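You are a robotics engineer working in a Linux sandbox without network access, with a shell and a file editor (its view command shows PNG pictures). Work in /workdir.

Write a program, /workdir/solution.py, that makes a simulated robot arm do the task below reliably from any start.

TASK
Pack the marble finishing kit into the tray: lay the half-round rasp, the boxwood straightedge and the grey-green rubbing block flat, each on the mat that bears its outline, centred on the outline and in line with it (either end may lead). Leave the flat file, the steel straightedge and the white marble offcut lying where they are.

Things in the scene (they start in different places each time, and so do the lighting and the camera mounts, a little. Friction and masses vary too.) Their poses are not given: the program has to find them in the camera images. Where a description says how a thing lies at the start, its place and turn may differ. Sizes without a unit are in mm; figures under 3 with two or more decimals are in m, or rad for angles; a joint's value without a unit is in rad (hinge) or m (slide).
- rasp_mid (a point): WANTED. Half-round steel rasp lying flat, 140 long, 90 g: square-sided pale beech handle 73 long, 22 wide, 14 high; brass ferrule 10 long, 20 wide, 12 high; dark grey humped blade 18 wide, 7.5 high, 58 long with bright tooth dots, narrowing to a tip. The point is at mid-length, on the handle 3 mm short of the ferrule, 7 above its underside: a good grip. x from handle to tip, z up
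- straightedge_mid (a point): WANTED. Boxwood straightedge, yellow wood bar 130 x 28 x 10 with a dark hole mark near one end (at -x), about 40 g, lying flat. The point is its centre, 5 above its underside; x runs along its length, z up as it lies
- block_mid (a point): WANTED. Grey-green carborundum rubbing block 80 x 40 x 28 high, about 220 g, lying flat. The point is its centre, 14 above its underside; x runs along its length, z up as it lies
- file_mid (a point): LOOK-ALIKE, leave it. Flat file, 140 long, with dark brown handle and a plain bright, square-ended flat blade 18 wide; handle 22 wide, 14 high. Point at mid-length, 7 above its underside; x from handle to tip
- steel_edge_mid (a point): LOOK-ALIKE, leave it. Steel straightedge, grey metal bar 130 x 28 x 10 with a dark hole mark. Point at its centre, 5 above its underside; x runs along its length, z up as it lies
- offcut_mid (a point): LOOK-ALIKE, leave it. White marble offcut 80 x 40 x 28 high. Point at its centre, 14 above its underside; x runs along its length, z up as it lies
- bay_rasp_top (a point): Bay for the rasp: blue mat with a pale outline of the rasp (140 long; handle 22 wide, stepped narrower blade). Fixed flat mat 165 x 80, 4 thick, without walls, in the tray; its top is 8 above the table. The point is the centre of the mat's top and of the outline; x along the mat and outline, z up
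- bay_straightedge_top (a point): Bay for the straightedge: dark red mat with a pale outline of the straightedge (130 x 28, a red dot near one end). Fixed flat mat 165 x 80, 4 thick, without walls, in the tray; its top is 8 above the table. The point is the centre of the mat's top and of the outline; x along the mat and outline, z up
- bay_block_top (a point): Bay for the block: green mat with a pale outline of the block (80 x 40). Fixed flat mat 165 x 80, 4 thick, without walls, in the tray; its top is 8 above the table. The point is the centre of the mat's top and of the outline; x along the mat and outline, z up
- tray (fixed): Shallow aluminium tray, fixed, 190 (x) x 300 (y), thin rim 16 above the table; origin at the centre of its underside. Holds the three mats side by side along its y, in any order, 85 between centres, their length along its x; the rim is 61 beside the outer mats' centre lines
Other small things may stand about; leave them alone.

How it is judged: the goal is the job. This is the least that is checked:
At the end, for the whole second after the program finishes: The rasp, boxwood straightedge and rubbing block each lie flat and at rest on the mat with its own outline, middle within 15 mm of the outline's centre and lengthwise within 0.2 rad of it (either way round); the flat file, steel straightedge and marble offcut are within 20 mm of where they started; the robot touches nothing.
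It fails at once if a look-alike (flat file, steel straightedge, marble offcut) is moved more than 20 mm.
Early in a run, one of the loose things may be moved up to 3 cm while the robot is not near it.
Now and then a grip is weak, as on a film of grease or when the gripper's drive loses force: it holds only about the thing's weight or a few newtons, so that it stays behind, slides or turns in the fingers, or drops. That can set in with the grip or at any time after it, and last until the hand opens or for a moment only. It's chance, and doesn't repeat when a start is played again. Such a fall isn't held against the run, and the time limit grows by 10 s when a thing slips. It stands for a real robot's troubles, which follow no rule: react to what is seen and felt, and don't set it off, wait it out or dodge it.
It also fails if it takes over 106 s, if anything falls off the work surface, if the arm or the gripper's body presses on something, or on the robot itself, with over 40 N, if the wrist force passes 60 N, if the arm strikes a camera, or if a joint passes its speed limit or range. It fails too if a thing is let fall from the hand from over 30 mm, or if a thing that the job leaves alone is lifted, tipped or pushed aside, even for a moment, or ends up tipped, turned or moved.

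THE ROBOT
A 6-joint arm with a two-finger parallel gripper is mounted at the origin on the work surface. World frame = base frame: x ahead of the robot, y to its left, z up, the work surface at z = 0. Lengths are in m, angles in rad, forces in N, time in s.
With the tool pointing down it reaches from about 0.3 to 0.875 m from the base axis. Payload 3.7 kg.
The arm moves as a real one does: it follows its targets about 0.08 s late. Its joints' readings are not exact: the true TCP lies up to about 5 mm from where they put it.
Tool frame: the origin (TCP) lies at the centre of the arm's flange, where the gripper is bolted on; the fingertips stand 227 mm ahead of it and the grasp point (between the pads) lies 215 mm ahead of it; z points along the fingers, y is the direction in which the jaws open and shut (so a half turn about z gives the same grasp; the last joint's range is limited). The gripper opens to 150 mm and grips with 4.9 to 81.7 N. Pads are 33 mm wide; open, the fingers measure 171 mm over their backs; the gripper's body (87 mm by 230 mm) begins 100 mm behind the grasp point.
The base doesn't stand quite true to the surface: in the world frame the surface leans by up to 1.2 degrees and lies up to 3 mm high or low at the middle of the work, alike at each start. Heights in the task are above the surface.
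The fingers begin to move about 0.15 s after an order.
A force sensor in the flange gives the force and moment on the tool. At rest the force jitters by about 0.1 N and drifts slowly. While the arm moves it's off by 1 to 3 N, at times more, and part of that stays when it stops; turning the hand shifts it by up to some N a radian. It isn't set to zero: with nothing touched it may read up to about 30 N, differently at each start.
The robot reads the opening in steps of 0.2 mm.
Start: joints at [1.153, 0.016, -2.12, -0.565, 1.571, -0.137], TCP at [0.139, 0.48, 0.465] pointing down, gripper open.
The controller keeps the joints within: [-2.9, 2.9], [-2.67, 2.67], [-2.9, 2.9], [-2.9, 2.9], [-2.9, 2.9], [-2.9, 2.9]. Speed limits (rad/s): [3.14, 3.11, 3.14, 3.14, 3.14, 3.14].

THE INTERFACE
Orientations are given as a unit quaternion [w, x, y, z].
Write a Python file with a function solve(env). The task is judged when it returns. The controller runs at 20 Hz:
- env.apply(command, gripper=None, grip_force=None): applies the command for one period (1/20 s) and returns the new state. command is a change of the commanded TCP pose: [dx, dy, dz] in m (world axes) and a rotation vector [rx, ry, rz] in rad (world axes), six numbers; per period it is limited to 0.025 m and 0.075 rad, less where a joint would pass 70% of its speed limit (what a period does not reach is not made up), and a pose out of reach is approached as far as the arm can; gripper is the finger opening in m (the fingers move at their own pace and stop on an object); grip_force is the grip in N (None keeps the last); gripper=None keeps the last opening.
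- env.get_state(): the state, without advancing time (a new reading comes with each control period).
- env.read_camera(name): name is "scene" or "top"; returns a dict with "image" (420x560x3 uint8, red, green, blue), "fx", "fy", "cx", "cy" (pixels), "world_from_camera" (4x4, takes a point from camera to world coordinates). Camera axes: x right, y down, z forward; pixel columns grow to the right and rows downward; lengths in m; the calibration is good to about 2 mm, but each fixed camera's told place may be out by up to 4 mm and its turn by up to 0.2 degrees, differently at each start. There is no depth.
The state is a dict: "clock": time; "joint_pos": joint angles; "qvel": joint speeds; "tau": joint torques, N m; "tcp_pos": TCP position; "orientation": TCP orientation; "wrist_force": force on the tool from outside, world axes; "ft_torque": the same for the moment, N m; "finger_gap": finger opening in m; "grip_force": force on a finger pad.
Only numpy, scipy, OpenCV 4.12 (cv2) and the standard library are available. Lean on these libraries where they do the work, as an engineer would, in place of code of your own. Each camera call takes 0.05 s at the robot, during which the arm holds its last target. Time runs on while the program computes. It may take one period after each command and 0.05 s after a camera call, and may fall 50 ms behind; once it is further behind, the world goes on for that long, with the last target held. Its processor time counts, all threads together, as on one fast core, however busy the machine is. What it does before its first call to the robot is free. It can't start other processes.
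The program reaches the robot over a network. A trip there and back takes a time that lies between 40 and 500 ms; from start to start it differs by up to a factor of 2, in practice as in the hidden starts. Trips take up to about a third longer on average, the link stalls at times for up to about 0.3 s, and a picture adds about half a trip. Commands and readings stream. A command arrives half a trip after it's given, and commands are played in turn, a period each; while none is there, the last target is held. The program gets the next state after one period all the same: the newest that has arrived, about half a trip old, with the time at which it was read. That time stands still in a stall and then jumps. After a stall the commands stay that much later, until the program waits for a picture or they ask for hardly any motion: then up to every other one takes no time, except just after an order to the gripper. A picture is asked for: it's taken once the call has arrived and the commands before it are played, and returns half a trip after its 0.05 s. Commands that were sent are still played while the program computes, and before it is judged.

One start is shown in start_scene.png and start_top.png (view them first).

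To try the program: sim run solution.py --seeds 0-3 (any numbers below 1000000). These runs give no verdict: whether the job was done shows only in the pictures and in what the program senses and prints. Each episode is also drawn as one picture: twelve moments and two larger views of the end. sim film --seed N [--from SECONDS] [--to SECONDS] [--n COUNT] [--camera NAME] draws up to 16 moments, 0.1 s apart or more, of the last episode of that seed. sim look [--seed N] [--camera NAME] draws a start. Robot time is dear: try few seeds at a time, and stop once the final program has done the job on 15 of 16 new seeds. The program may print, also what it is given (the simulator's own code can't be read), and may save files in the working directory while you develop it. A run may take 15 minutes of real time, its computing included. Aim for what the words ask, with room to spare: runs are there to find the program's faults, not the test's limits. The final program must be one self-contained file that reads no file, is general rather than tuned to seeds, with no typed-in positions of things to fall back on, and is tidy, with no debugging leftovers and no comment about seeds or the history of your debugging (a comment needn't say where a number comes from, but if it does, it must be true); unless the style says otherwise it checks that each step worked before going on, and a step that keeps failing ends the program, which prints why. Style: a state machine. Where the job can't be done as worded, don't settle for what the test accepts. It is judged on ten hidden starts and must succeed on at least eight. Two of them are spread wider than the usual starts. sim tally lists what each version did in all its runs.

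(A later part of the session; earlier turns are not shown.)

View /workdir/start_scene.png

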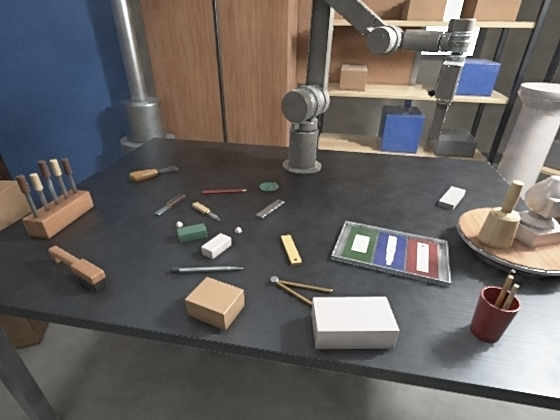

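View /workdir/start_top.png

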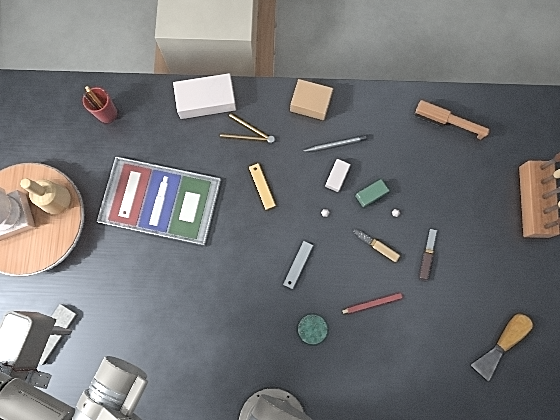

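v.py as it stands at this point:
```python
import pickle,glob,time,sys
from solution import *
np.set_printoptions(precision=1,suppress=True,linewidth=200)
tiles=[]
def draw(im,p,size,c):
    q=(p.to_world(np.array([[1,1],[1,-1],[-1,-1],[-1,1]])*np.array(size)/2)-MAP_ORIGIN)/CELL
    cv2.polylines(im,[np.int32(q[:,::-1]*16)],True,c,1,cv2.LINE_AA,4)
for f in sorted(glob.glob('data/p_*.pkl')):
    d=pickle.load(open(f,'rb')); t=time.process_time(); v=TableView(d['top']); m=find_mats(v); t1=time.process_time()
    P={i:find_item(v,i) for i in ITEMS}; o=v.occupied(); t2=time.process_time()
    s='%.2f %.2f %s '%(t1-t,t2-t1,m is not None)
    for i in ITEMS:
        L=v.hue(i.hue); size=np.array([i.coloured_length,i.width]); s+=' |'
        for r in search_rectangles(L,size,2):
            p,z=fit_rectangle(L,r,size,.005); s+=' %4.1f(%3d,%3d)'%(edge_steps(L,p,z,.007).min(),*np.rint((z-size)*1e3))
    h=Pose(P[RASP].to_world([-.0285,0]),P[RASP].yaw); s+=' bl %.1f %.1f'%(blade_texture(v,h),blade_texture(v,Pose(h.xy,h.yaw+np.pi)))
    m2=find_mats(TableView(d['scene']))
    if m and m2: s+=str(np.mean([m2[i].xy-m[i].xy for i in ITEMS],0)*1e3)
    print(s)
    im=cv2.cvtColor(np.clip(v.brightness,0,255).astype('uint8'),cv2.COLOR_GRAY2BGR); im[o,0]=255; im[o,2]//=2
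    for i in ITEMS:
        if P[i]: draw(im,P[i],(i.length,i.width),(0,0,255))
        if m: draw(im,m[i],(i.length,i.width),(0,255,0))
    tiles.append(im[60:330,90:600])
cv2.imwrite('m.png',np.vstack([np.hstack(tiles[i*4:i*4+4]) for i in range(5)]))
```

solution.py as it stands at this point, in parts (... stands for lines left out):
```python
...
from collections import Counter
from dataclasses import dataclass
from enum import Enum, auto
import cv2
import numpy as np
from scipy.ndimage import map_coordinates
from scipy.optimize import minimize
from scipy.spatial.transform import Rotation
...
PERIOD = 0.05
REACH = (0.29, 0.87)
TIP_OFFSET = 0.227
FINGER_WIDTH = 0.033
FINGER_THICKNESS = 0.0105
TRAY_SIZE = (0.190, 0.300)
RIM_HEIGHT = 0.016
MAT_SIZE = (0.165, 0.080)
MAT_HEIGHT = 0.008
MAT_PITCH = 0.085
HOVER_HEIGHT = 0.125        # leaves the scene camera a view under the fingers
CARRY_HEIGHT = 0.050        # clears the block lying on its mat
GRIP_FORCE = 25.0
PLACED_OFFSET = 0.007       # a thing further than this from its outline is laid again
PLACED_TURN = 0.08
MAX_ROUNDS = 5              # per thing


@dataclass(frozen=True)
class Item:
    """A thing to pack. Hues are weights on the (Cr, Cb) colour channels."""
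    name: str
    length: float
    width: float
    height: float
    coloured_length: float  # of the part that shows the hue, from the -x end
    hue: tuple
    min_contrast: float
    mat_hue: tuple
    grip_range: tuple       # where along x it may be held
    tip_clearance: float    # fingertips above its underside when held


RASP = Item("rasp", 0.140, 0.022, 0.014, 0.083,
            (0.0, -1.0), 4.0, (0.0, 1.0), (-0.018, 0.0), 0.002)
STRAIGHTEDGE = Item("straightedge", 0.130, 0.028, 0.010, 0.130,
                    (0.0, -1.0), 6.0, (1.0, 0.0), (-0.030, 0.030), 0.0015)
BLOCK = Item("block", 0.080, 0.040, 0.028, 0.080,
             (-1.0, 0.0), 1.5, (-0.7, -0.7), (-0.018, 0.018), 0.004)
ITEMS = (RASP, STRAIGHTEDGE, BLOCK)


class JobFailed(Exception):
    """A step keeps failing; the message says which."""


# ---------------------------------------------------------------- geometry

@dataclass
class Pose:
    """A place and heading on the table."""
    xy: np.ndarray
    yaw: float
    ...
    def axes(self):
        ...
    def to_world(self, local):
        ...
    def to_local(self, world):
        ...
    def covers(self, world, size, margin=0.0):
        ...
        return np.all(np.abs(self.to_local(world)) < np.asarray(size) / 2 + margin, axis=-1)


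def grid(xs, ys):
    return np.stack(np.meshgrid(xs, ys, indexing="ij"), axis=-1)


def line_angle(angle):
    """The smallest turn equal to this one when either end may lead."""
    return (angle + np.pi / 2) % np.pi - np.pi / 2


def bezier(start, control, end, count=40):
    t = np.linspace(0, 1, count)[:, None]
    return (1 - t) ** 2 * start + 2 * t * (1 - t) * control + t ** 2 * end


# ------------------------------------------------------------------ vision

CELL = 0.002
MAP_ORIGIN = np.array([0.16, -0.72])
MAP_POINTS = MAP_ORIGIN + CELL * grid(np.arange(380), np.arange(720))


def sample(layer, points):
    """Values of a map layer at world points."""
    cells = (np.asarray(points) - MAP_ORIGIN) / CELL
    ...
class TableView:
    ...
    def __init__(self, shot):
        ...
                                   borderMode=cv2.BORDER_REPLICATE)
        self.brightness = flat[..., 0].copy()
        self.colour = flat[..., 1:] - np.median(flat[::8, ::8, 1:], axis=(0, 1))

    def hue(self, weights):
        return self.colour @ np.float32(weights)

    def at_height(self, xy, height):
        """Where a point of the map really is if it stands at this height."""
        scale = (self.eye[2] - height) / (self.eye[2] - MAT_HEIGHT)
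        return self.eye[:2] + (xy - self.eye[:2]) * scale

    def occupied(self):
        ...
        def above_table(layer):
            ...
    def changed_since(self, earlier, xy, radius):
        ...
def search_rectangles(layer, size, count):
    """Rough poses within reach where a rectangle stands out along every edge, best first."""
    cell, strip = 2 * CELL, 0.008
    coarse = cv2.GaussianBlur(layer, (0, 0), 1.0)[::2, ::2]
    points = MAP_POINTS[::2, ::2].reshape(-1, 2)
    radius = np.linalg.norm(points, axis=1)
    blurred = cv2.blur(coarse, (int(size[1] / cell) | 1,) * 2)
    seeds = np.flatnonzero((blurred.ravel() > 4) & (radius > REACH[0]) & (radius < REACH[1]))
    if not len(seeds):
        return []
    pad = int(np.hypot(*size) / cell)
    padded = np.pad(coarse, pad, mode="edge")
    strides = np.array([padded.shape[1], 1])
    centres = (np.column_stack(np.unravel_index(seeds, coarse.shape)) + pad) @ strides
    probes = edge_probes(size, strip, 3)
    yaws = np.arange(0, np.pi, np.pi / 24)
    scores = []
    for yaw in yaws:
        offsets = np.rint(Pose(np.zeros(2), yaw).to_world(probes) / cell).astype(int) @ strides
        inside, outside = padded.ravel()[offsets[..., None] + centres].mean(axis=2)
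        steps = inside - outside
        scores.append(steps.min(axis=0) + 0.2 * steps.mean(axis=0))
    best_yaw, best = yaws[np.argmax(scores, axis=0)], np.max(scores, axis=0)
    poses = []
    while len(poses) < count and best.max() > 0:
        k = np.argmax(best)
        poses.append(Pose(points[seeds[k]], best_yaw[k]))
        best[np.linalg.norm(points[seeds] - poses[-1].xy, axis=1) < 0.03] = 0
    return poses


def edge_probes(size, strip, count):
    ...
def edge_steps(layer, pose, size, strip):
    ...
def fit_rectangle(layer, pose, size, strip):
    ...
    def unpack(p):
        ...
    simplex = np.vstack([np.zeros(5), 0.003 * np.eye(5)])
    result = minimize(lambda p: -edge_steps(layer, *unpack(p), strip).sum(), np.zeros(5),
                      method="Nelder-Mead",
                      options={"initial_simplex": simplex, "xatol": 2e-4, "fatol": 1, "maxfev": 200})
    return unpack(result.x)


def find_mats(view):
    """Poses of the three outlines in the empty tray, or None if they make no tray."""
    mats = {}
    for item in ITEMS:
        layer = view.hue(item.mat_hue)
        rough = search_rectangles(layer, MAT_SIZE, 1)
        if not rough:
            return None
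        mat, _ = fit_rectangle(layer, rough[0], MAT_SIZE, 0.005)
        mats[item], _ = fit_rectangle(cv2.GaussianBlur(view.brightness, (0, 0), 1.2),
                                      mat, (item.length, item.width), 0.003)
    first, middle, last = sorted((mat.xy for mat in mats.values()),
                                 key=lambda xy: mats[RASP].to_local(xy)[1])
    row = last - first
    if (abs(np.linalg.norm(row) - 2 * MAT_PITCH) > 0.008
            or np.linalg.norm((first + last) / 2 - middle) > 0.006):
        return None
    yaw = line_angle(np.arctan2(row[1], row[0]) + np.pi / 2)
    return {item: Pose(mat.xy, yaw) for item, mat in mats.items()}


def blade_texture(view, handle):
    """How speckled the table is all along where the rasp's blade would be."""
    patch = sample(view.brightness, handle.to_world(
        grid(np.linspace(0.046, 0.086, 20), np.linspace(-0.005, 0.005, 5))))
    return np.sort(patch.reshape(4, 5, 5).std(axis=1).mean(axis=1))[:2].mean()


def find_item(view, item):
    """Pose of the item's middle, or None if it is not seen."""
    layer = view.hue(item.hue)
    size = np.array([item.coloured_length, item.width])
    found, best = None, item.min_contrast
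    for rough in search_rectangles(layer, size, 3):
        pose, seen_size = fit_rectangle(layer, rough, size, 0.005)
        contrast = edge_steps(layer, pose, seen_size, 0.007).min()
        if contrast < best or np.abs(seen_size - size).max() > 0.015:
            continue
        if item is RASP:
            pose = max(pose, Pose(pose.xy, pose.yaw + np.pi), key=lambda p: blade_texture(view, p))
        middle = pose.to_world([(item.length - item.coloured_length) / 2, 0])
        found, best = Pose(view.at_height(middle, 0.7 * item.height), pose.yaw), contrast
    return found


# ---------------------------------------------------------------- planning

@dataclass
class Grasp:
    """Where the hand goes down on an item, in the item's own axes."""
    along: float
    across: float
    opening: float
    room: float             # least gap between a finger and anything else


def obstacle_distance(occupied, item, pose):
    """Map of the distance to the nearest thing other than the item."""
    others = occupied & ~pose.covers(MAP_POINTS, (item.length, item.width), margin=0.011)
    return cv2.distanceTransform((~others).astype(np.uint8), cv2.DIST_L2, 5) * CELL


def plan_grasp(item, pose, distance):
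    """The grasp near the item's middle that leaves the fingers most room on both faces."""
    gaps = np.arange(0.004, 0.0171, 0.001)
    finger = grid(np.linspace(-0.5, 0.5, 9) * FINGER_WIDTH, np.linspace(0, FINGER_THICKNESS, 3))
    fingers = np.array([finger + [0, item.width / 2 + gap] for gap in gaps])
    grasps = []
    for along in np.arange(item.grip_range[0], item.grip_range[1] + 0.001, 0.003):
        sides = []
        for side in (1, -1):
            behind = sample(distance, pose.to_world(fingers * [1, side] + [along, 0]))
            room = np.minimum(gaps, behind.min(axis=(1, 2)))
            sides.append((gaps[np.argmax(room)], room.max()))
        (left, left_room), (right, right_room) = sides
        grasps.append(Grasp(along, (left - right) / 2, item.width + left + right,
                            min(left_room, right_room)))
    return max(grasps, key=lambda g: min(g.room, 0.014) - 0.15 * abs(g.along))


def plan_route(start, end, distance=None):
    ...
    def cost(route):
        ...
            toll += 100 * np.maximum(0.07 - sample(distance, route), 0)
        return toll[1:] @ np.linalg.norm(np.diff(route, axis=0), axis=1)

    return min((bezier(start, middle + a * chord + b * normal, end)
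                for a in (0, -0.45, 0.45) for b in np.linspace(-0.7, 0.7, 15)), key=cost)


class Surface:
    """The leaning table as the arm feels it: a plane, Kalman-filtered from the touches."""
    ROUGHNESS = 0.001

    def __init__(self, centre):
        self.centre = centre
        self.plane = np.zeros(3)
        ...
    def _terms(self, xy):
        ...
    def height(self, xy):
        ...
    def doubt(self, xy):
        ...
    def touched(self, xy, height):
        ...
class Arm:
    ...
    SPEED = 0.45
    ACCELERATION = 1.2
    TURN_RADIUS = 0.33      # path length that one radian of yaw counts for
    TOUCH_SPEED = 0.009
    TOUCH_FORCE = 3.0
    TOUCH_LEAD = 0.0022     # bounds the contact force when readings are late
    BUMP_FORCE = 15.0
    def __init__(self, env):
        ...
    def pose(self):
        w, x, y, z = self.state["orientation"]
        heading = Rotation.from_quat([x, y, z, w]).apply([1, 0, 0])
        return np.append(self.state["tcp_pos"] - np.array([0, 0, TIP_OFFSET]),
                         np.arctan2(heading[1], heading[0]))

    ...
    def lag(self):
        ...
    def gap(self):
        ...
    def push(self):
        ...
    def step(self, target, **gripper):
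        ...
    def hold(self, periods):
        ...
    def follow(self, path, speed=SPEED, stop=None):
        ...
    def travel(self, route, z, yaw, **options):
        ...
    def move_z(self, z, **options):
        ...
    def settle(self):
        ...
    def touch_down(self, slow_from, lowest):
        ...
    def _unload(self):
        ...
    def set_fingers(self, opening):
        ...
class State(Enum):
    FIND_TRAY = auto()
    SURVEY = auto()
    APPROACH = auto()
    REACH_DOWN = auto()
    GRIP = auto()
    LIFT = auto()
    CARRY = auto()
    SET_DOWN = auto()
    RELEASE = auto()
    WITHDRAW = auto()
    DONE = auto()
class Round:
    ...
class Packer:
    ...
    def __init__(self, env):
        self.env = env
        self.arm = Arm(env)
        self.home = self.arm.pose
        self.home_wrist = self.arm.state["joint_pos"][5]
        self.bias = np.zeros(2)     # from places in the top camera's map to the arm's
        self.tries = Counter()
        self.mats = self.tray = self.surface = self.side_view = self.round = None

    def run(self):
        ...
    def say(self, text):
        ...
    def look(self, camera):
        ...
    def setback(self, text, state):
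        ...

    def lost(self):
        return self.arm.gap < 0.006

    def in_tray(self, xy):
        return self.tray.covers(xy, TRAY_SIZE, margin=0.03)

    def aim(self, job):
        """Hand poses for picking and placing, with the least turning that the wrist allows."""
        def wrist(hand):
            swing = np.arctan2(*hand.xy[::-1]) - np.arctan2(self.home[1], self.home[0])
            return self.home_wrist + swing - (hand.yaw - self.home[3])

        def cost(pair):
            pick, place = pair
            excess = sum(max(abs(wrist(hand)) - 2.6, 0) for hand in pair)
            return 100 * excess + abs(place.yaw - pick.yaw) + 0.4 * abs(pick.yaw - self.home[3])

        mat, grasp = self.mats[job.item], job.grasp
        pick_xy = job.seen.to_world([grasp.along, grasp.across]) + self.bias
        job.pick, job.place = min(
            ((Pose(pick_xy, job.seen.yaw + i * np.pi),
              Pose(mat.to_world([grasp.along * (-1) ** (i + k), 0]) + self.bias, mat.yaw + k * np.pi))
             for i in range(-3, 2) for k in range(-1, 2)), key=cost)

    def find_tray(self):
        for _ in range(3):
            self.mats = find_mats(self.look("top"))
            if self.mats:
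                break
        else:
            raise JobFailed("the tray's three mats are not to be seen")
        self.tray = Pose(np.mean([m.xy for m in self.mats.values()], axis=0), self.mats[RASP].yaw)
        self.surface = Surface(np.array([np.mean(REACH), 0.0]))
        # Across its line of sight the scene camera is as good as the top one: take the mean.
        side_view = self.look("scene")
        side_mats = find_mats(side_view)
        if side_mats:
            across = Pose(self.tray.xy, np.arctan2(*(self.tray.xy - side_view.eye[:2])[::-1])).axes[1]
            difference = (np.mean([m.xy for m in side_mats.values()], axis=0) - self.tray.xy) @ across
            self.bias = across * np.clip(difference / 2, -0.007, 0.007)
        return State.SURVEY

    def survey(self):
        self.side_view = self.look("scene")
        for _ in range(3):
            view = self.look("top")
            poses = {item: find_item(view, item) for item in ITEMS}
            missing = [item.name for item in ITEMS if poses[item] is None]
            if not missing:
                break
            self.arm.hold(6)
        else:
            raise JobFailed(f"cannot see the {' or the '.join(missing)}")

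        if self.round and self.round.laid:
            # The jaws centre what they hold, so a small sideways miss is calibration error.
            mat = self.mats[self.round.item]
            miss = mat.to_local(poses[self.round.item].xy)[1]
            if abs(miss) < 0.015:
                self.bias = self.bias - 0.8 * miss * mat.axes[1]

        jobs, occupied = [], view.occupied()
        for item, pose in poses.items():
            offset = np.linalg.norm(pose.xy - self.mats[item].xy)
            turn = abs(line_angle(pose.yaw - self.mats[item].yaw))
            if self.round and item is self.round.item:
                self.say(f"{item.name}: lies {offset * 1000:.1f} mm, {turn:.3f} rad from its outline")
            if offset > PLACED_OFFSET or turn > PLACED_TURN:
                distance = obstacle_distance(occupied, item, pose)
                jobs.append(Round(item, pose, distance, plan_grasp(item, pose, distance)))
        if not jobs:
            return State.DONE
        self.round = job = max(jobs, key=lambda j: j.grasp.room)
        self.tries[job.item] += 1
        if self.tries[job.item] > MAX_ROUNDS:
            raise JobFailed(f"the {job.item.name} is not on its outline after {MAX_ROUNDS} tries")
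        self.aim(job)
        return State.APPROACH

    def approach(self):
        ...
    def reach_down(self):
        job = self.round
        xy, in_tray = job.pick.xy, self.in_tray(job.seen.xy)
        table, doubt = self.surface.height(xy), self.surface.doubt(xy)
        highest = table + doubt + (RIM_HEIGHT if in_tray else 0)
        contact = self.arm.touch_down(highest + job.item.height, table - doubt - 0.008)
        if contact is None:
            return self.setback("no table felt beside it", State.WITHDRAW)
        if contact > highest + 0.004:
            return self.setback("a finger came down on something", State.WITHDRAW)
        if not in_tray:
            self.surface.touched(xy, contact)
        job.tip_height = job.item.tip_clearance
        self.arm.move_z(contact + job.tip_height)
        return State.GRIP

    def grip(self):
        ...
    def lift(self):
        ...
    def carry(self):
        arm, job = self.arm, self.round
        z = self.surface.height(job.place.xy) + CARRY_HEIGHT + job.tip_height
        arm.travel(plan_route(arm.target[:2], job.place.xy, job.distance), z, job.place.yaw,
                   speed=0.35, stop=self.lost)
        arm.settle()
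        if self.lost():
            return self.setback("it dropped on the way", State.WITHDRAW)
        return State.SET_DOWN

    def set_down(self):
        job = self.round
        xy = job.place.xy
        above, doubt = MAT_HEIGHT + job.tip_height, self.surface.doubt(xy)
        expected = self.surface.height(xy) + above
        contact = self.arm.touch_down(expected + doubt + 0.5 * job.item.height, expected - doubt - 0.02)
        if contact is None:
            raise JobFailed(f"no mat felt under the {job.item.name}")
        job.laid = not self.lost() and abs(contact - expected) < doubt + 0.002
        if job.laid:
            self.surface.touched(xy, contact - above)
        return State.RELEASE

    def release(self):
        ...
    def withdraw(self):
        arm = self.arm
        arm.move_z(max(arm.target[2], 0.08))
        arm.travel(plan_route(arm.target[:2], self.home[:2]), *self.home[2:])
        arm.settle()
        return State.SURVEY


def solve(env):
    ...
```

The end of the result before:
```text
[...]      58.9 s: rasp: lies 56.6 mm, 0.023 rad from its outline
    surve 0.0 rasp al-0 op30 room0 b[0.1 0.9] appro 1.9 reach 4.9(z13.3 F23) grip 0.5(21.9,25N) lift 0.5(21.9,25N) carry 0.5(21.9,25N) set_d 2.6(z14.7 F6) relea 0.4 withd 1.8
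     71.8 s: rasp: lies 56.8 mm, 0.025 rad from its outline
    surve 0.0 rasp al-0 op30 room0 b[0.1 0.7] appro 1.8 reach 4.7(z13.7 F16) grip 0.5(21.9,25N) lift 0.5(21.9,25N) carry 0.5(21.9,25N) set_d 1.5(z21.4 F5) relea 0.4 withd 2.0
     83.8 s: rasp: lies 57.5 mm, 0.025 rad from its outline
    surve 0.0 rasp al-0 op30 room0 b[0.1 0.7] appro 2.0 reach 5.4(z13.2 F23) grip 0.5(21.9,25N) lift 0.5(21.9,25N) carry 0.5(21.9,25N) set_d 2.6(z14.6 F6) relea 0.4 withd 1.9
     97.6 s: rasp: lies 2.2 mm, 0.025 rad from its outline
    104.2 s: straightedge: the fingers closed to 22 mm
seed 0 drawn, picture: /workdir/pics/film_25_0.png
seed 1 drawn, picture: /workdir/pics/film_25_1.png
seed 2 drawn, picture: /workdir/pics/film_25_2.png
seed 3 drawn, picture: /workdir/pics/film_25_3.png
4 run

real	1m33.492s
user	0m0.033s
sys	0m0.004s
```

```bash
cd /workdir; cat > t.py <<'E'
import pickle,glob,sys
from solution import *
rows=[]
g=lambda x:np.clip(x,0,255).astype('uint8')
for f in sorted(glob.glob('data/r_*.pkl')):
    log,pics=pickle.load(open(f,'rb')); tops=[p[3] for p in pics if p[1]=='top']
    m=find_mats(TableView(tops[0])); c=((np.mean([p.xy for p in m.values()],0)-MAP_ORIGIN)/CELL).astype(int)
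    for t in (tops[4],tops[-1]):
        v=TableView(t); s=np.s_[c[0]-62:c[0]+62,c[1]-82:c[1]+82]
        Y,C=v.brightness[s],v.colour[s]
        im=cv2.cvtColor(g(np.dstack([Y,C+[125,132]])),cv2.COLOR_YCrCb2BGR)
        rows.append(cv2.resize(np.hstack([im]+[cv2.cvtColor(g(128+4*C[...,k]),8) for k in(0,1)]),None,fx=4,fy=4,interpolation=cv2.INTER_CUBIC))
cv2.imwrite('m.png',np.vstack(rows))
E
python3 t.py; python3 -c "
import pickle,glob
for f in glob.glob('data/r_*'):
  log,_=pickle.load(open(f,'rb'))
  print(f,[(round(l[2]['clock'],2),round(l[2]['grip_force'],1),round(l[2]['finger_gap']*1e3,1)) for l in log if l[0] in('carry','lift','set_down') and l[2]['grip_force']<22])"
```

View /workdir/m.png

```text
data/r_286880.pkl [(12.65, 9.6, 21.9)]
data/r_158300.pkl [(24.07, 8.4, 28.0), (24.12, 5.3, 28.0), (24.17, 5.0, 28.0), (24.21, 5.0, 28.0), (24.27, 5.0, 28.0), (24.32, 5.0, 28.0), (24.37, 5.0, 28.0), (24.42, 5.0, 28.0), (24.47, 5.0, 28.0), (24.51, 5.0, 28.0), (24.56, 5.0, 28.0), (24.61, 5.0, 28.0), (24.67, 5.0, 28.0), (24.72, 5.0, 28.0), (24.77, 5.0, 28.0), (24.82, 5.0, 28.0), (24.87, 5.0, 28.0), (24.92, 5.0, 28.0), (24.96, 5.0, 28.0), (25.02, 5.0, 28.0), (25.07, 5.0, 28.0), (25.12, 5.0, 28.0), (25.16, 5.0, 28.0), (25.21, 5.0, 28.0), (25.26, 5.0, 28.0), (25.31, 5.0, 28.0), (25.36, 5.0, 28.0), (25.42, 5.0, 28.0), (25.46, 5.0, 28.0), (25.52, 5.0, 28.0), (25.57, 5.0, 28.0), (25.62, 5.0, 28.0), (25.66, 5.0, 28.0), (25.71, 5.0, 28.0), (25.77, 5.0, 28.0), (25.82, 5.0, 28.0), (25.87, 5.0, 28.0), (25.92, 5.0, 28.0), (25.97, 5.0, 28.0), (26.02, 5.0, 28.0), (26.06, 5.0, 28.0), (26.11, 5.0, 28.0), (26.17, 5.0, 28.0), (26.22, 5.0, 28.0), (26.26, 5.0, 28.0), (26.31, 5.0, 28.0), (26.37, 5.0, 28.0), (26.42, 5.0, 28.0), (26.46, 5.0, 28.0), (26.52, 5.0, 28.0), (26.56, 5.0, 28.0), (26.61, 5.0, 28.0), (26.66, 5.0, 28.0), (26.72, 5.0, 28.0), (26.77, 5.0, 28.0), (26.82, 5.0, 28.0), (26.86, 5.0, 28.0), (26.92, 5.0, 28.0), (26.97, 5.0, 28.0), (27.01, 5.0, 28.0), (27.07, 5.0, 28.0), (27.12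, 6.4, 28.0), (27.17, 5.7, 28.0)]
```

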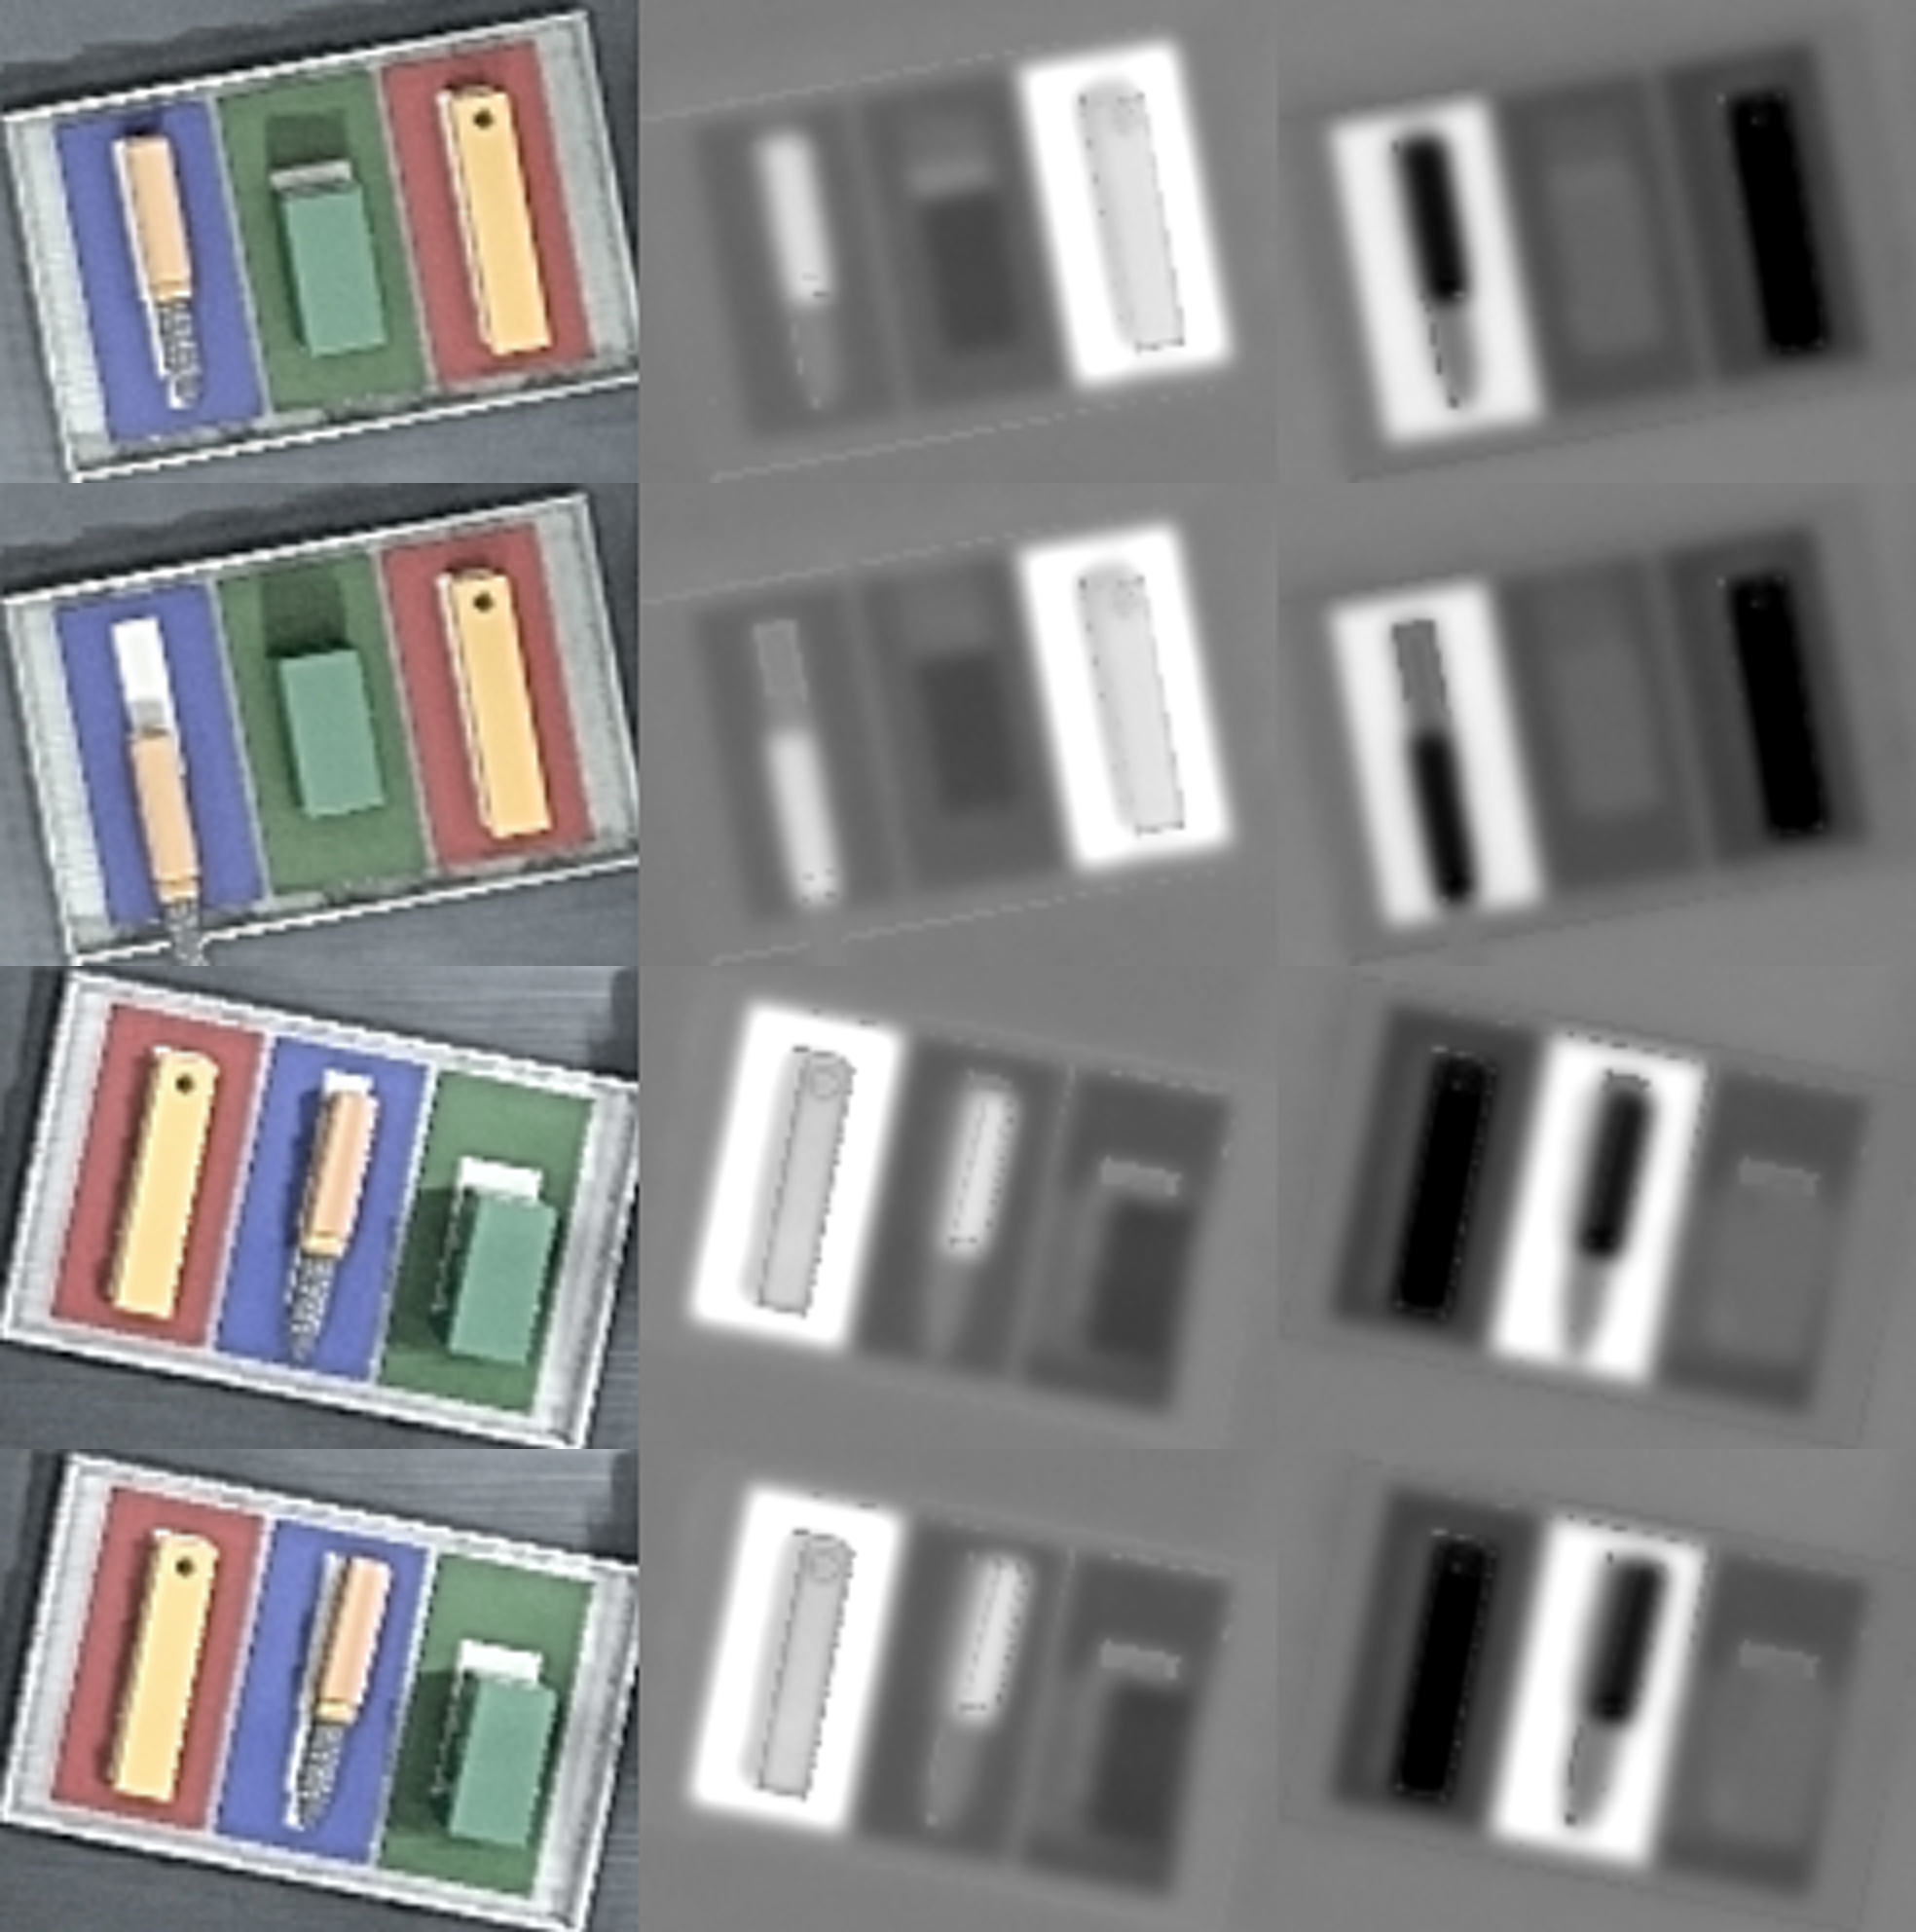

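```bash
cd /workdir; cat > ed.py <<'E'
s=open('solution.py').read()
def rep(a,b):
    global s
    assert s.count(a)==1,(s.count(a),a)
    s=s.replace(a,b)
def between(a,b,new):
    global s
    i=s.index(a); j=s.index(b,i); s=s[:i]+new+s[j:]
def save(): open('solution.py','w').write(s)
E
cat > e1.py <<'E'
from ed import *
rep('"""A thing to pack. Hues are weights on the (Cr, Cb) colour channels."""','"""A thing to pack."""')
rep("    min_contrast: float\n","")
between('RASP = Item','ITEMS =','''# A hue is a wedge of the (Cr, Cb) plane: where two weighted sums are both positive.
BEECH = ((1.0, 0.0), (-1.0, -2.0))
BOXWOOD = ((2.0, 0.0), (-1.0, -1.5))
GREY_GREEN = ((-1.5, 1.0), (-1.0, -0.5))
BLUE = ((0.0, 1.0), (-1.0, 1.0))
RED = ((1.0, 0.0), (1.5, 1.0))
GREEN = ((-2.0, -0.3), (0.0, -1.2))

RASP = Item("rasp", 0.140, 0.022, 0.014, 0.083, BEECH, BLUE, (-0.018, 0.0), 0.002)
STRAIGHTEDGE = Item("straightedge", 0.130, 0.028, 0.010, 0.130, BOXWOOD, RED, (-0.03, 0.03), 0.0015)
BLOCK = Item("block", 0.080, 0.040, 0.028, 0.080, GREY_GREEN, GREEN, (-0.018, 0.018), 0.004)
''')
between('    def hue(','    def at_height','''    def hue(self, wedge):
        """How strongly each cell shows a hue."""
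        first, second = cv2.split(cv2.transform(self.colour, np.float32(wedge)))
        return np.maximum(np.minimum(first, second), 0)

''')
between('def blade_texture','# ------------------------------------------------','''def blade_texture(view, handle):
    """How much more speckled than its flanks the strip is where the rasp's blade would lie."""
    def speckle(across):
        strip = grid(np.arange(0.044, 0.090, CELL), across + np.linspace(-0.004, 0.004, 5))
        return np.abs(np.diff(sample(view.brightness, handle.to_world(strip)), axis=0)).mean(axis=1)

    blade = speckle(0)
    return np.percentile(blade, 15) + np.median(blade - (speckle(0.022) + speckle(-0.022)) / 2)


def find_item(view, item, tray):
    """Pose of the item's middle, or None if it is not seen."""
    layer = view.hue(item.hue)
    size = np.array([item.coloured_length, item.width])
    found, best = None, MIN_CONTRAST
    for rough in search_rectangles(layer, size, 3):
        pose, seen_size = fit_rectangle(layer, rough, size, 0.005)
        likeness = np.exp(-np.sum(((seen_size - size) / 0.016) ** 2))
        score = likeness * edge_steps(layer, pose, seen_size, 0.007).min()
        if score > best:
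            found, best = pose, score
    if found is None:
        return None
    if item is RASP:
        found = max(found, Pose(found.xy, found.yaw + np.pi), key=lambda p: blade_texture(view, p))
    middle = found.to_world([(item.length - item.coloured_length) / 2, 0])
    floor = MAT_HEIGHT if tray.covers(middle, TRAY_SIZE) else 0
    return Pose(view.at_height(middle, floor + 0.75 * item.height), found.yaw)


''')
rep("CELL = 0.002\n","MIN_CONTRAST = 2.5\nCELL = 0.002\n")
save()
E
python3 e1.py; cat > v.py <<'E'
import pickle,glob,time,sys
from solution import *
def report(v,m):
    tray=Pose(np.mean([p.xy for p in m.values()],0),m[RASP].yaw)
    P={i:find_item(v,i,tray) for i in ITEMS}; o=v.occupied(); s=''
    for i in ITEMS:
        L=v.hue(i.hue); size=np.array([i.coloured_length,i.width]); s+=' |'; c=[]
        for r in search_rectangles(L,size,3):
            p,z=fit_rectangle(L,r,size,.005); c.append((edge_steps(L,p,z,.007).min()*np.exp(-np.sum(((z-size)/.016)**2)),*np.rint((z-size)*1e3),*p.xy))
        c.sort(reverse=True); s+=' %4.1f(%3d,%3d)'%c[0][:3]+(' %4.1f@%.2f,%5.2f'%(c[1][0],*c[1][3:]) if len(c)>1 else ' '*16)
        if P[i] is None: s+=' NONE'
        elif tray.covers(P[i].xy,TRAY_SIZE): s+=' e%5.1f,%5.1f'%tuple(m[i].to_local(P[i].xy)*1e3)
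        else: g=plan_grasp(i,P[i],obstacle_distance(o,i,P[i])); s+=' room%3.0f a%3.0f'%(g.room*1e3,g.along*1e3)
    L=v.hue(RASP.hue);size=np.array([.083,.022]); h,_=fit_rectangle(L,Pose(P[RASP].to_world([-.0285,0]),P[RASP].yaw),size,.005); s+=' bl %.1f %.1f'%(blade_texture(v,h),blade_texture(v,Pose(h.xy,h.yaw+np.pi)))
    print(s)
for f in sys.argv[1:]:
    d=pickle.load(open(f,'rb'))
    if '/p_' in f:
        v=TableView(d['top']); m=find_mats(v); report(v,m)
        if not find_mats(TableView(d['scene'])): print('no scene mats')
    else:
        tops=[p[3] for p in d[1] if p[1]=='top']; m=find_mats(TableView(tops[0])); print(f)
        for t in tops[1:]: report(TableView(t),m)
E
python3 v.py data/p_* data/r_*
```

```text
 | 16.0(  0,  0)  0.1@0.53,-0.15 room 17 a -0 | 23.5(  2,  2)  4.6@0.76, 0.12 room 17 a -0 | 12.0(  1,  0) 11.9@0.54,-0.28 room 17 a -0 bl 16.1 0.4
 | 17.4(  0,  2)  0.1@0.53,-0.02 room 17 a -0 | 24.3(  2,  1)  3.9@0.77, 0.11 room 17 a -0 | 13.4(  3, -1) 13.4@0.48,-0.19 room 17 a -0 bl 21.0 1.2
 | 15.4(  1,  0)  0.0@0.55,-0.36 room 17 a -0 | 21.3(  3,  2)  2.8@0.80, 0.09 room 14 a -3 | 12.8(  1,  3) 12.8@0.55,-0.19 room 12 a -0 bl 11.9 1.5
 | 16.6( -1,  2) -0.0@0.58,-0.06 room 17 a -0 | 23.9(  1,  1)  3.2@0.76, 0.11 room 14 a-21 | 12.8(  1,  5) 12.6@0.54,-0.23 room 17 a -0 bl 15.0 0.6
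 | 12.0(  0,  1)  0.0@0.47,-0.02 room 17 a -0 | 21.7(  0, -2)  2.4@0.48,-0.34 room 17 a -0 | 13.0(  1,  3)  1.5@0.59, 0.40 room 11 a -0 bl 11.4 -2.9
 | 16.3(  2,  1)  0.1@0.40,-0.04 room 17 a -0 | 21.9(  2,  0)  2.9@0.76, 0.10 room 17 a -0 | 13.4(  1,  1) 13.4@0.57, 0.02 room 17 a -0 bl 15.2 1.9
 | 13.3(  0,  1)  0.0@0.41,-0.19 room 12 a -0 | 23.3(  3,  2)  3.4@0.76, 0.11 room 17 a -0 | 12.4(  2,  1)  2.4@0.61, 0.08 room 17 a -0 bl 19.6 1.6
 | 15.2( -1,  1)  0.1@0.57,-0.26 room 17 a -0 | 22.5(  2,  3)  3.4@0.76, 0.11 room 17 a -0 | 14.4(  2,  1) 14.3@0.53,-0.14 room 17 a -0 bl 11.7 1.2
 | 15.9( -1,  0)  1.1@0.60,-0.02 room 13 a -0 | 20.9(  4, -2)  4.4@0.76, 0.11 room 17 a -0 | 11.1(  4,  4)  0.0@0.54,-0.46 room 17 a -0 bl 15.8 2.0
 | 14.6(  1,  0)  0.0@0.51,-0.36 room 17 a -0 | 20.4(  1,  2)  2.3@0.79, 0.10 room 17 a -0 | 10.5(  6,  0)  8.9@0.62,-0.28 room 17 a -0 bl 12.7 1.0
 | 15.7(  0,  0)  0.0@0.45,-0.16 room 16 a -0 | 23.4(  2,  2)  4.5@0.79, 0.10 room  9 a -0 | 12.9(  3,  0) 12.6@0.63,-0.17 room 17 a -0 bl 18.2 1.1
 | 14.0(  0,  2) -0.0@0.60,-0.31 room 17 a -0 | 20.5(  3,  1)  3.7@0.80, 0.10 room 17 a -0 | 13.3(  0,  0) 13.3@0.42,-0.16 room 17 a -0 bl 14.1 1.3
 | 12.0(  2,  1)  0.1@0.49,-0.46 room 17 a -0 | 18.9(  2,  3)  3.8@0.79, 0.10 room 17 a -0 | 13.1(  2,  2) 13.1@0.66,-0.11 room 17 a -0 bl 12.9 1.6
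 | 14.0(  1,  1)  0.1@0.42,-0.37 room 17 a -0 | 21.0(  3,  1)  4.4@0.80, 0.10 room 17 a -0 | 12.3(  2,  0) 12.3@0.68,-0.19 room 17 a -0 bl 15.5 1.8
 | 14.3(  1,  0)  0.1@0.51,-0.38 room 17 a -0 | 22.2(  1,  3)  3.5@0.80, 0.10 room 17 a -0 | 14.9(  1,  2) 14.9@0.51,-0.08 room 13 a-15 bl 15.4 1.0
Traceback (most recent call last):
  File "/workdir/v.py", line 19, in <module>
    v=TableView(d['top']); m=find_mats(v); report(v,m)
                                           ~~~~~~^^^^^
  File "/workdir/v.py", line 4, in report
    tray=Pose(np.mean([p.xy for p in m.values()],0),m[RASP].yaw)
                                     ^^^^^^^^
AttributeError: 'NoneType' object has no attribute 'values'
```

```bash
cd /workdir; cat > e2.py <<'E'
from ed import *
between('def find_mats','def blade_texture','''def find_mats(view):
    """Poses of the three outlines in the empty tray, or None if they make no tray."""
    brightness = cv2.GaussianBlur(view.brightness, (0, 0), 1.2)

    def outline(item, mat):
        return fit_rectangle(brightness, mat, (item.length, item.width), 0.003)[0].xy

    centres = {}
    for item, hue in ((RASP, BLUE), (STRAIGHTEDGE, RED)):
        layer = view.hue(hue)
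        rough = search_rectangles(layer, MAT_SIZE, 1)
        if not rough:
            return None
        centres[item] = outline(item, fit_rectangle(layer, rough[0], MAT_SIZE, 0.005)[0])

    # The green mat is faint, so it is sought only in the places that the other two leave.
    blue, red = centres.values()
    yaw = line_angle(bearing(red - blue) + np.pi / 2)
    neighbours = np.linalg.norm(red - blue) < 1.5 * MAT_PITCH
    places = (2 * red - blue, 2 * blue - red) if neighbours else ((red + blue) / 2,)
    green, border = view.hue(GREEN), edge_probes(MAT_SIZE, 0.01, 8)[0]
    centres[BLOCK] = outline(BLOCK, max((Pose(xy, yaw) for xy in places),
                                        key=lambda mat: sample(green, mat.to_world(border)).mean()))

    first, middle, last = sorted(centres.values(), key=lambda xy: xy @ (red - blue))
    if (abs(np.linalg.norm(last - first) - 2 * MAT_PITCH) > 0.008
            or np.linalg.norm((first + last) / 2 - middle) > 0.006):
        return None
    yaw = line_angle(bearing(last - first) + np.pi / 2)
    return {item: Pose(xy, yaw) for item, xy in centres.items()}


''')
rep("    mat_hue: tuple\n","")
rep("BEECH, BLUE,","BEECH,");rep("BOXWOOD, RED,","BOXWOOD,");rep("GREY_GREEN, GREEN,","GREY_GREEN,")
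rep("axis=1) < 0.03] = 0","axis=1) < 0.05] = 0")
rep("def line_angle",'''def bearing(vector):
    return np.arctan2(vector[1], vector[0])


def line_angle''')
rep('''np.array([0, 0, TIP_OFFSET]),
                         np.arctan2(heading[1], heading[0]))''','np.array([0, 0, TIP_OFFSET]), bearing(heading))')
rep("np.arctan2(*hand.xy[::-1]) - np.arctan2(self.home[1], self.home[0])","bearing(hand.xy) - bearing(self.home)")
between('def obstacle_distance','def plan_grasp','''def obstacle_distance(occupied, tray, poses, item):
    """Map of the distance to the nearest thing other than the item. The mats are free ground."""
    def area(thing, margin):
        return poses[thing].covers(MAP_POINTS, (thing.length, thing.width), margin)

    inside = tray.covers(MAP_POINTS, TRAY_SIZE, -0.005)
    blocked = (occupied & ~area(item, 0.011) | tray.covers(MAP_POINTS, TRAY_SIZE)) & ~inside
    for other in poses.keys() - {item}:
        blocked |= area(other, 0.001)
    return cv2.distanceTransform((~blocked).astype(np.uint8), cv2.DIST_L2, 5) * CELL


''')
between('class Surface','# ------------------------------------------------','''class Estimate:
    """A Kalman filter for constants that are measured in weighted sums."""

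    def __init__(self, spreads, noise):
        self.value = np.zeros(len(spreads))
        self.covariance = np.diag(spreads) ** 2
        self.noise = noise

    def predict(self, weights):
        """The expected measurement and its standard deviation."""
        return weights @ self.value, np.sqrt(weights @ self.covariance @ weights + self.noise ** 2)

    def correct(self, weights, surprise):
        """Take in a measurement that exceeded the expected one by this much."""
        variance = self.predict(weights)[1] ** 2
        gain = self.covariance @ weights / variance
        self.value += gain * surprise
        self.covariance -= np.outer(gain, gain) * variance


def plane_terms(xy):
    """Weights of the table's height and its two slopes at a place."""
    return np.array([1, xy[0] - np.mean(REACH), xy[1]])


''')
rep('''        self.bias = np.zeros(2)     # from places in the top camera's map to the arm's
''','''        self.surface = Estimate([0.004, 0.011, 0.011], noise=0.001)  # as the arm feels it
        self.bias = Estimate([0.0045, 0.0045], noise=0.002)  # the arm's places less the camera's
''')
rep("self.tray = self.surface = self","self.tray = self")
rep("        self.surface = Surface(np.array([np.mean(REACH), 0.0]))\n","")
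between("            across = Pose(self.tray.xy","        return State.SURVEY",'''            across = Pose(self.tray.xy, bearing(self.tray.xy - side_view.eye[:2])).axes[1]
            shift = np.mean([m.xy for m in side_mats.values()], axis=0) - self.tray.xy
            self.bias.value += across * np.clip(shift @ across / 2, -0.007, 0.007)
''')
rep("    def aim(self, job):",'''    def table_at(self, xy):
        """The table's height and how far that may be out."""
        height, spread = self.surface.predict(plane_terms(xy))
        return height, 2 * spread

    def learn_bias(self, job, landed):
        """Put a small miss down to calibration. The jaws cancel the pick's sideways error."""
        miss = job.place.axes @ (landed.xy - self.mats[job.item].xy)
        weights = job.place.axes - [job.pick.axes[0], np.zeros(2)]
        for row, measured in zip(weights, weights @ self.bias.value - miss):
            expected, spread = self.bias.predict(row)
            if abs(measured - expected) < 3 * spread:
                self.bias.correct(row, measured - expected)

    def aim(self, job, view):''')
between("        mat, grasp = self.mats","    def find_tray",'''        def for_arm(xy):
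            return view.at_height(xy, MAT_HEIGHT + self.table_at(xy)[0]) + self.bias.value

        mat, grasp = self.mats[job.item], job.grasp
        pick_xy = for_arm(job.seen.to_world([grasp.along, grasp.across]))
        job.pick, job.place = min(
            ((Pose(pick_xy, job.seen.yaw + i * np.pi),
              Pose(for_arm(mat.to_world([grasp.along * (-1) ** (i + k), 0])), mat.yaw + k * np.pi))
             for i in range(-3, 2) for k in range(-1, 2)), key=cost)

''')
between("            # The jaws centre what","\n        jobs, occupied","            self.learn_bias(self.round, poses[self.round.item])\n")
rep("find_item(view, item) for","find_item(view, item, self.tray) for")
rep("obstacle_distance(occupied, item, pose)","obstacle_distance(occupied, self.tray, poses, item)")
rep("self.aim(job)","self.aim(job, view)")
rep("self.surface.height(xy), self.surface.doubt(xy)","self.table_at(xy)")
rep("self.surface.touched(xy, contact)","self.surface.correct(plane_terms(xy), contact - table)")
rep("self.surface.height(job.place.xy)","self.table_at(job.place.xy)[0]")
rep('''        above, doubt = MAT_HEIGHT + job.tip_height, self.surface.doubt(xy)
        expected = self.surface.height(xy) + above
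''','''        table, doubt = self.table_at(xy)
        expected = table + MAT_HEIGHT + job.tip_height
''')
rep("self.surface.touched(xy, contact - above)","self.surface.correct(plane_terms(xy), contact - expected)")
save()
E
python3 e2.py; sed -i 's/obstacle_distance(o,i,P\[i\])/obstacle_distance(o,tray,P,i)/' v.py; sed -i 's/p.bias\*/p.bias.value*/' wrap.py; python3 v.py data/p_* data/r_* | tail -n +13
```

```text
 | 12.0(  2,  1)  0.1@0.49,-0.46 room 17 a -0 | 18.9(  2,  3)  3.8@0.79, 0.10 room 17 a -0 | 13.1(  2,  2) 13.1@0.66,-0.11 room 17 a -0 bl 12.9 1.6
 | 14.0(  1,  1)  0.2@0.42,-0.37 room 17 a -0 | 21.0(  3,  1)  4.4@0.80, 0.10 room 17 a -0 | 12.3(  2,  0) 12.3@0.68,-0.19 room 17 a -0 bl 15.5 1.8
 | 14.3(  1,  0)  0.1@0.51,-0.38 room 17 a -0 | 22.2(  1,  3)  3.5@0.80, 0.10 room 17 a -0 | 14.9(  1,  2)  8.6@0.51,-0.08 room 13 a-15 bl 15.4 1.0
 | 12.3(  1,  0)  0.0@0.64,-0.17 room 15 a -0 | 19.7(  2,  1)  2.8@0.76, 0.11 room 17 a -0 | 10.8(  1,  0)  0.5@0.24,-0.09 room 17 a -0 bl 8.4 1.5
 | 11.6(  1,  1)  2.1@0.60, 0.58 room 17 a -0 | 22.6(  0, -1)  4.2@0.79, 0.09 room 17 a -0 | 13.8(  2,  1) 13.7@0.47,-0.17 room 17 a -0 bl 17.1 0.6
 | 13.7(  1, -1)  0.0@0.60,-0.22 room 17 a -0 | 23.2(  2,  2)  2.4@0.60,-0.32 room 17 a -0 | 12.7(  0,  3)  0.0@0.42,-0.29 room 17 a -0 bl 15.2 1.6
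 |  9.7(  2,  2)  0.0@0.43,-0.27 room 17 a -0 | 19.9(  3, -1)  2.8@0.76, 0.11 room 17 a -0 | 13.1(  0,  1)  0.3@0.24,-0.10 room 17 a -0 bl 15.4 2.0
 | 15.6( -1,  1)  0.0@0.65,-0.13 room 17 a -0 | 20.7(  1,  2)  3.2@0.79, 0.10 room 17 a -0 | 12.7(  2,  0) 12.5@0.42,-0.27 room 17 a -0 bl 14.3 1.1
data/r_158300.pkl
 | 15.7(  0,  1)  0.0@0.50,-0.12 room 17 a -0 | 23.2(  2,  2)  3.3@0.79, 0.10 room 17 a -0 | 11.7(  1, -1)                 room 17 a -0 bl 16.1 0.6
 | 16.6( -2, -5)  0.2@0.53,-0.15 e -0.2,  2.0 | 23.2(  2,  2)  3.5@0.79, 0.10 room 17 a -0 | 11.8(  1,  0)                 room 17 a -0 bl 19.3 4.1
 | 16.8( -2, -5) -0.0@0.54, 0.46 e  0.0,  1.9 | 26.2(  3,  1)  3.6@0.79, 0.11 e  2.4,  2.1 | 11.9(  0,  0)                 room 17 a -0 bl 19.0 4.2
 | 16.8( -2, -5) -0.0@0.54, 0.46 e -0.2,  2.1 | 26.8(  2,  1)  3.7@0.79, 0.10 e  2.4,  2.1 | 11.4( -1,  2)                 e 10.3, -3.3 bl 19.6 3.9
 | 17.0( -2, -5) -0.0@0.47, 0.45 e -0.0,  2.0 | 26.4(  2,  1)  3.2@0.79, 0.10 e  2.3,  2.0 | 11.4(  1,  3)                 e -2.2, -1.9 bl 19.2 4.9
 | 16.8( -2, -5)  0.0@0.54, 0.46 e -0.2,  2.0 | 26.5(  3,  1)  3.4@0.79, 0.10 e  2.4,  2.1 | 11.5(  1,  2)                 e -2.1, -2.0 bl 19.4 5.2
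 | 12.4(  3, -7) -0.0@0.54, 0.46 e 56.9, -3.4 | 26.4(  3,  1)  3.7@0.79, 0.10 e  2.4,  2.1 | 11.0(  1,  2)                 e -2.0, -2.0 bl 10.9 1.2
 | 12.3(  2, -7) -0.0@0.54, 0.46 e 56.8, -3.5 | 26.7(  2,  1)  3.0@0.79, 0.11 e  2.2,  2.1 | 11.2(  1,  2)                 e -2.1, -2.1 bl 10.1 0.9
 | 12.6(  2, -7)  0.0@0.52, 0.46 e 57.0, -3.5 | 26.4(  3,  1)  3.4@0.79, 0.10 e  2.4,  2.1 | 11.0(  1,  3)                 e -2.2, -1.9 bl 10.4 0.8
data/r_286880.pkl
 | 16.7(  0,  1)  0.0@0.53,-0.05 room 17 a -0 | 24.2(  2,  1)  4.8@0.76, 0.11 room 14 a-21 | 12.6(  1,  5)  0.3@0.24,-0.09 room 17 a -0 bl 14.5 1.1
 | 13.6(  2, -5)  0.8@0.58,-0.06 e  8.1,  0.6 | 23.2(  1,  1)  4.3@0.76, 0.11 room 14 a-21 | 12.8(  1,  5)  8.3@0.54,-0.23 room 17 a -0 bl 21.8 7.2
 | 12.7(  1, -5)  0.0@0.59,-0.07 e  7.8,  0.6 | 23.3(  1,  0)  5.5@0.76, 0.11 room 14 a-21 | 10.9( -1,  4) 10.6@0.61, 0.43 e 13.4,  3.0 bl 22.9 5.2
 | 13.9(  2, -5)  2.3@0.53, 0.26 e  8.2,  0.7 | 24.8(  2, -1)  4.7@0.76, 0.11 e  1.8,  2.1 | 11.4(  0,  4)  0.5@0.64, 0.40 e 13.2,  2.3 bl 21.7 5.4
 |  8.7(  5, -7)  2.2@0.53, 0.26 e 60.2,  0.2 | 25.7(  1, -1)  3.3@0.76, 0.11 e  1.8,  2.1 | 11.1(  1,  4)  1.0@0.64, 0.40 e 13.5,  2.7 bl 8.6 -1.1
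 | 12.0( -2, -7)  2.0@0.53, 0.26 e -1.0, -1.0 | 25.1(  2, -1)  4.6@0.76, 0.11 e  1.7,  2.2 | 11.3(  1,  4)  1.1@0.64, 0.40 e 13.8,  2.7 bl 20.2 2.4
 | 15.0( -2, -4)  2.1@0.53, 0.26 e -1.4,  1.1 | 25.0(  2, -1)  5.5@0.76, 0.11 e  1.9,  2.1 | 11.2(  1,  4)  0.7@0.64, 0.40 e 13.6,  2.6 bl 17.1 3.2
 | 12.6( -3, -3)  2.6@0.59, 0.25 e  0.4,  1.4 | 25.0(  2, -1)  5.3@0.76, 0.11 e  1.9,  2.1 | 11.4(  0,  4)  0.9@0.64, 0.40 e 13.6,  2.6 bl 16.0 4.4
 | 11.8( -3, -2)  1.2@0.53, 0.26 e  0.6,  2.6 | 25.0(  2, -1)  5.4@0.76, 0.11 e  1.8,  2.2 | 11.4(  0,  4)  0.8@0.64, 0.40 e 13.3,  2.5 bl 22.8 4.8
 | 11.3( -2, -2)  1.9@0.53, 0.26 e  0.5,  3.1 | 25.4(  2, -1)  5.2@0.76, 0.11 e  1.9,  2.1 | 11.4(  3,  2) 11.3@0.61, 0.43 e 14.0,  3.0 bl 18.4 7.0
```

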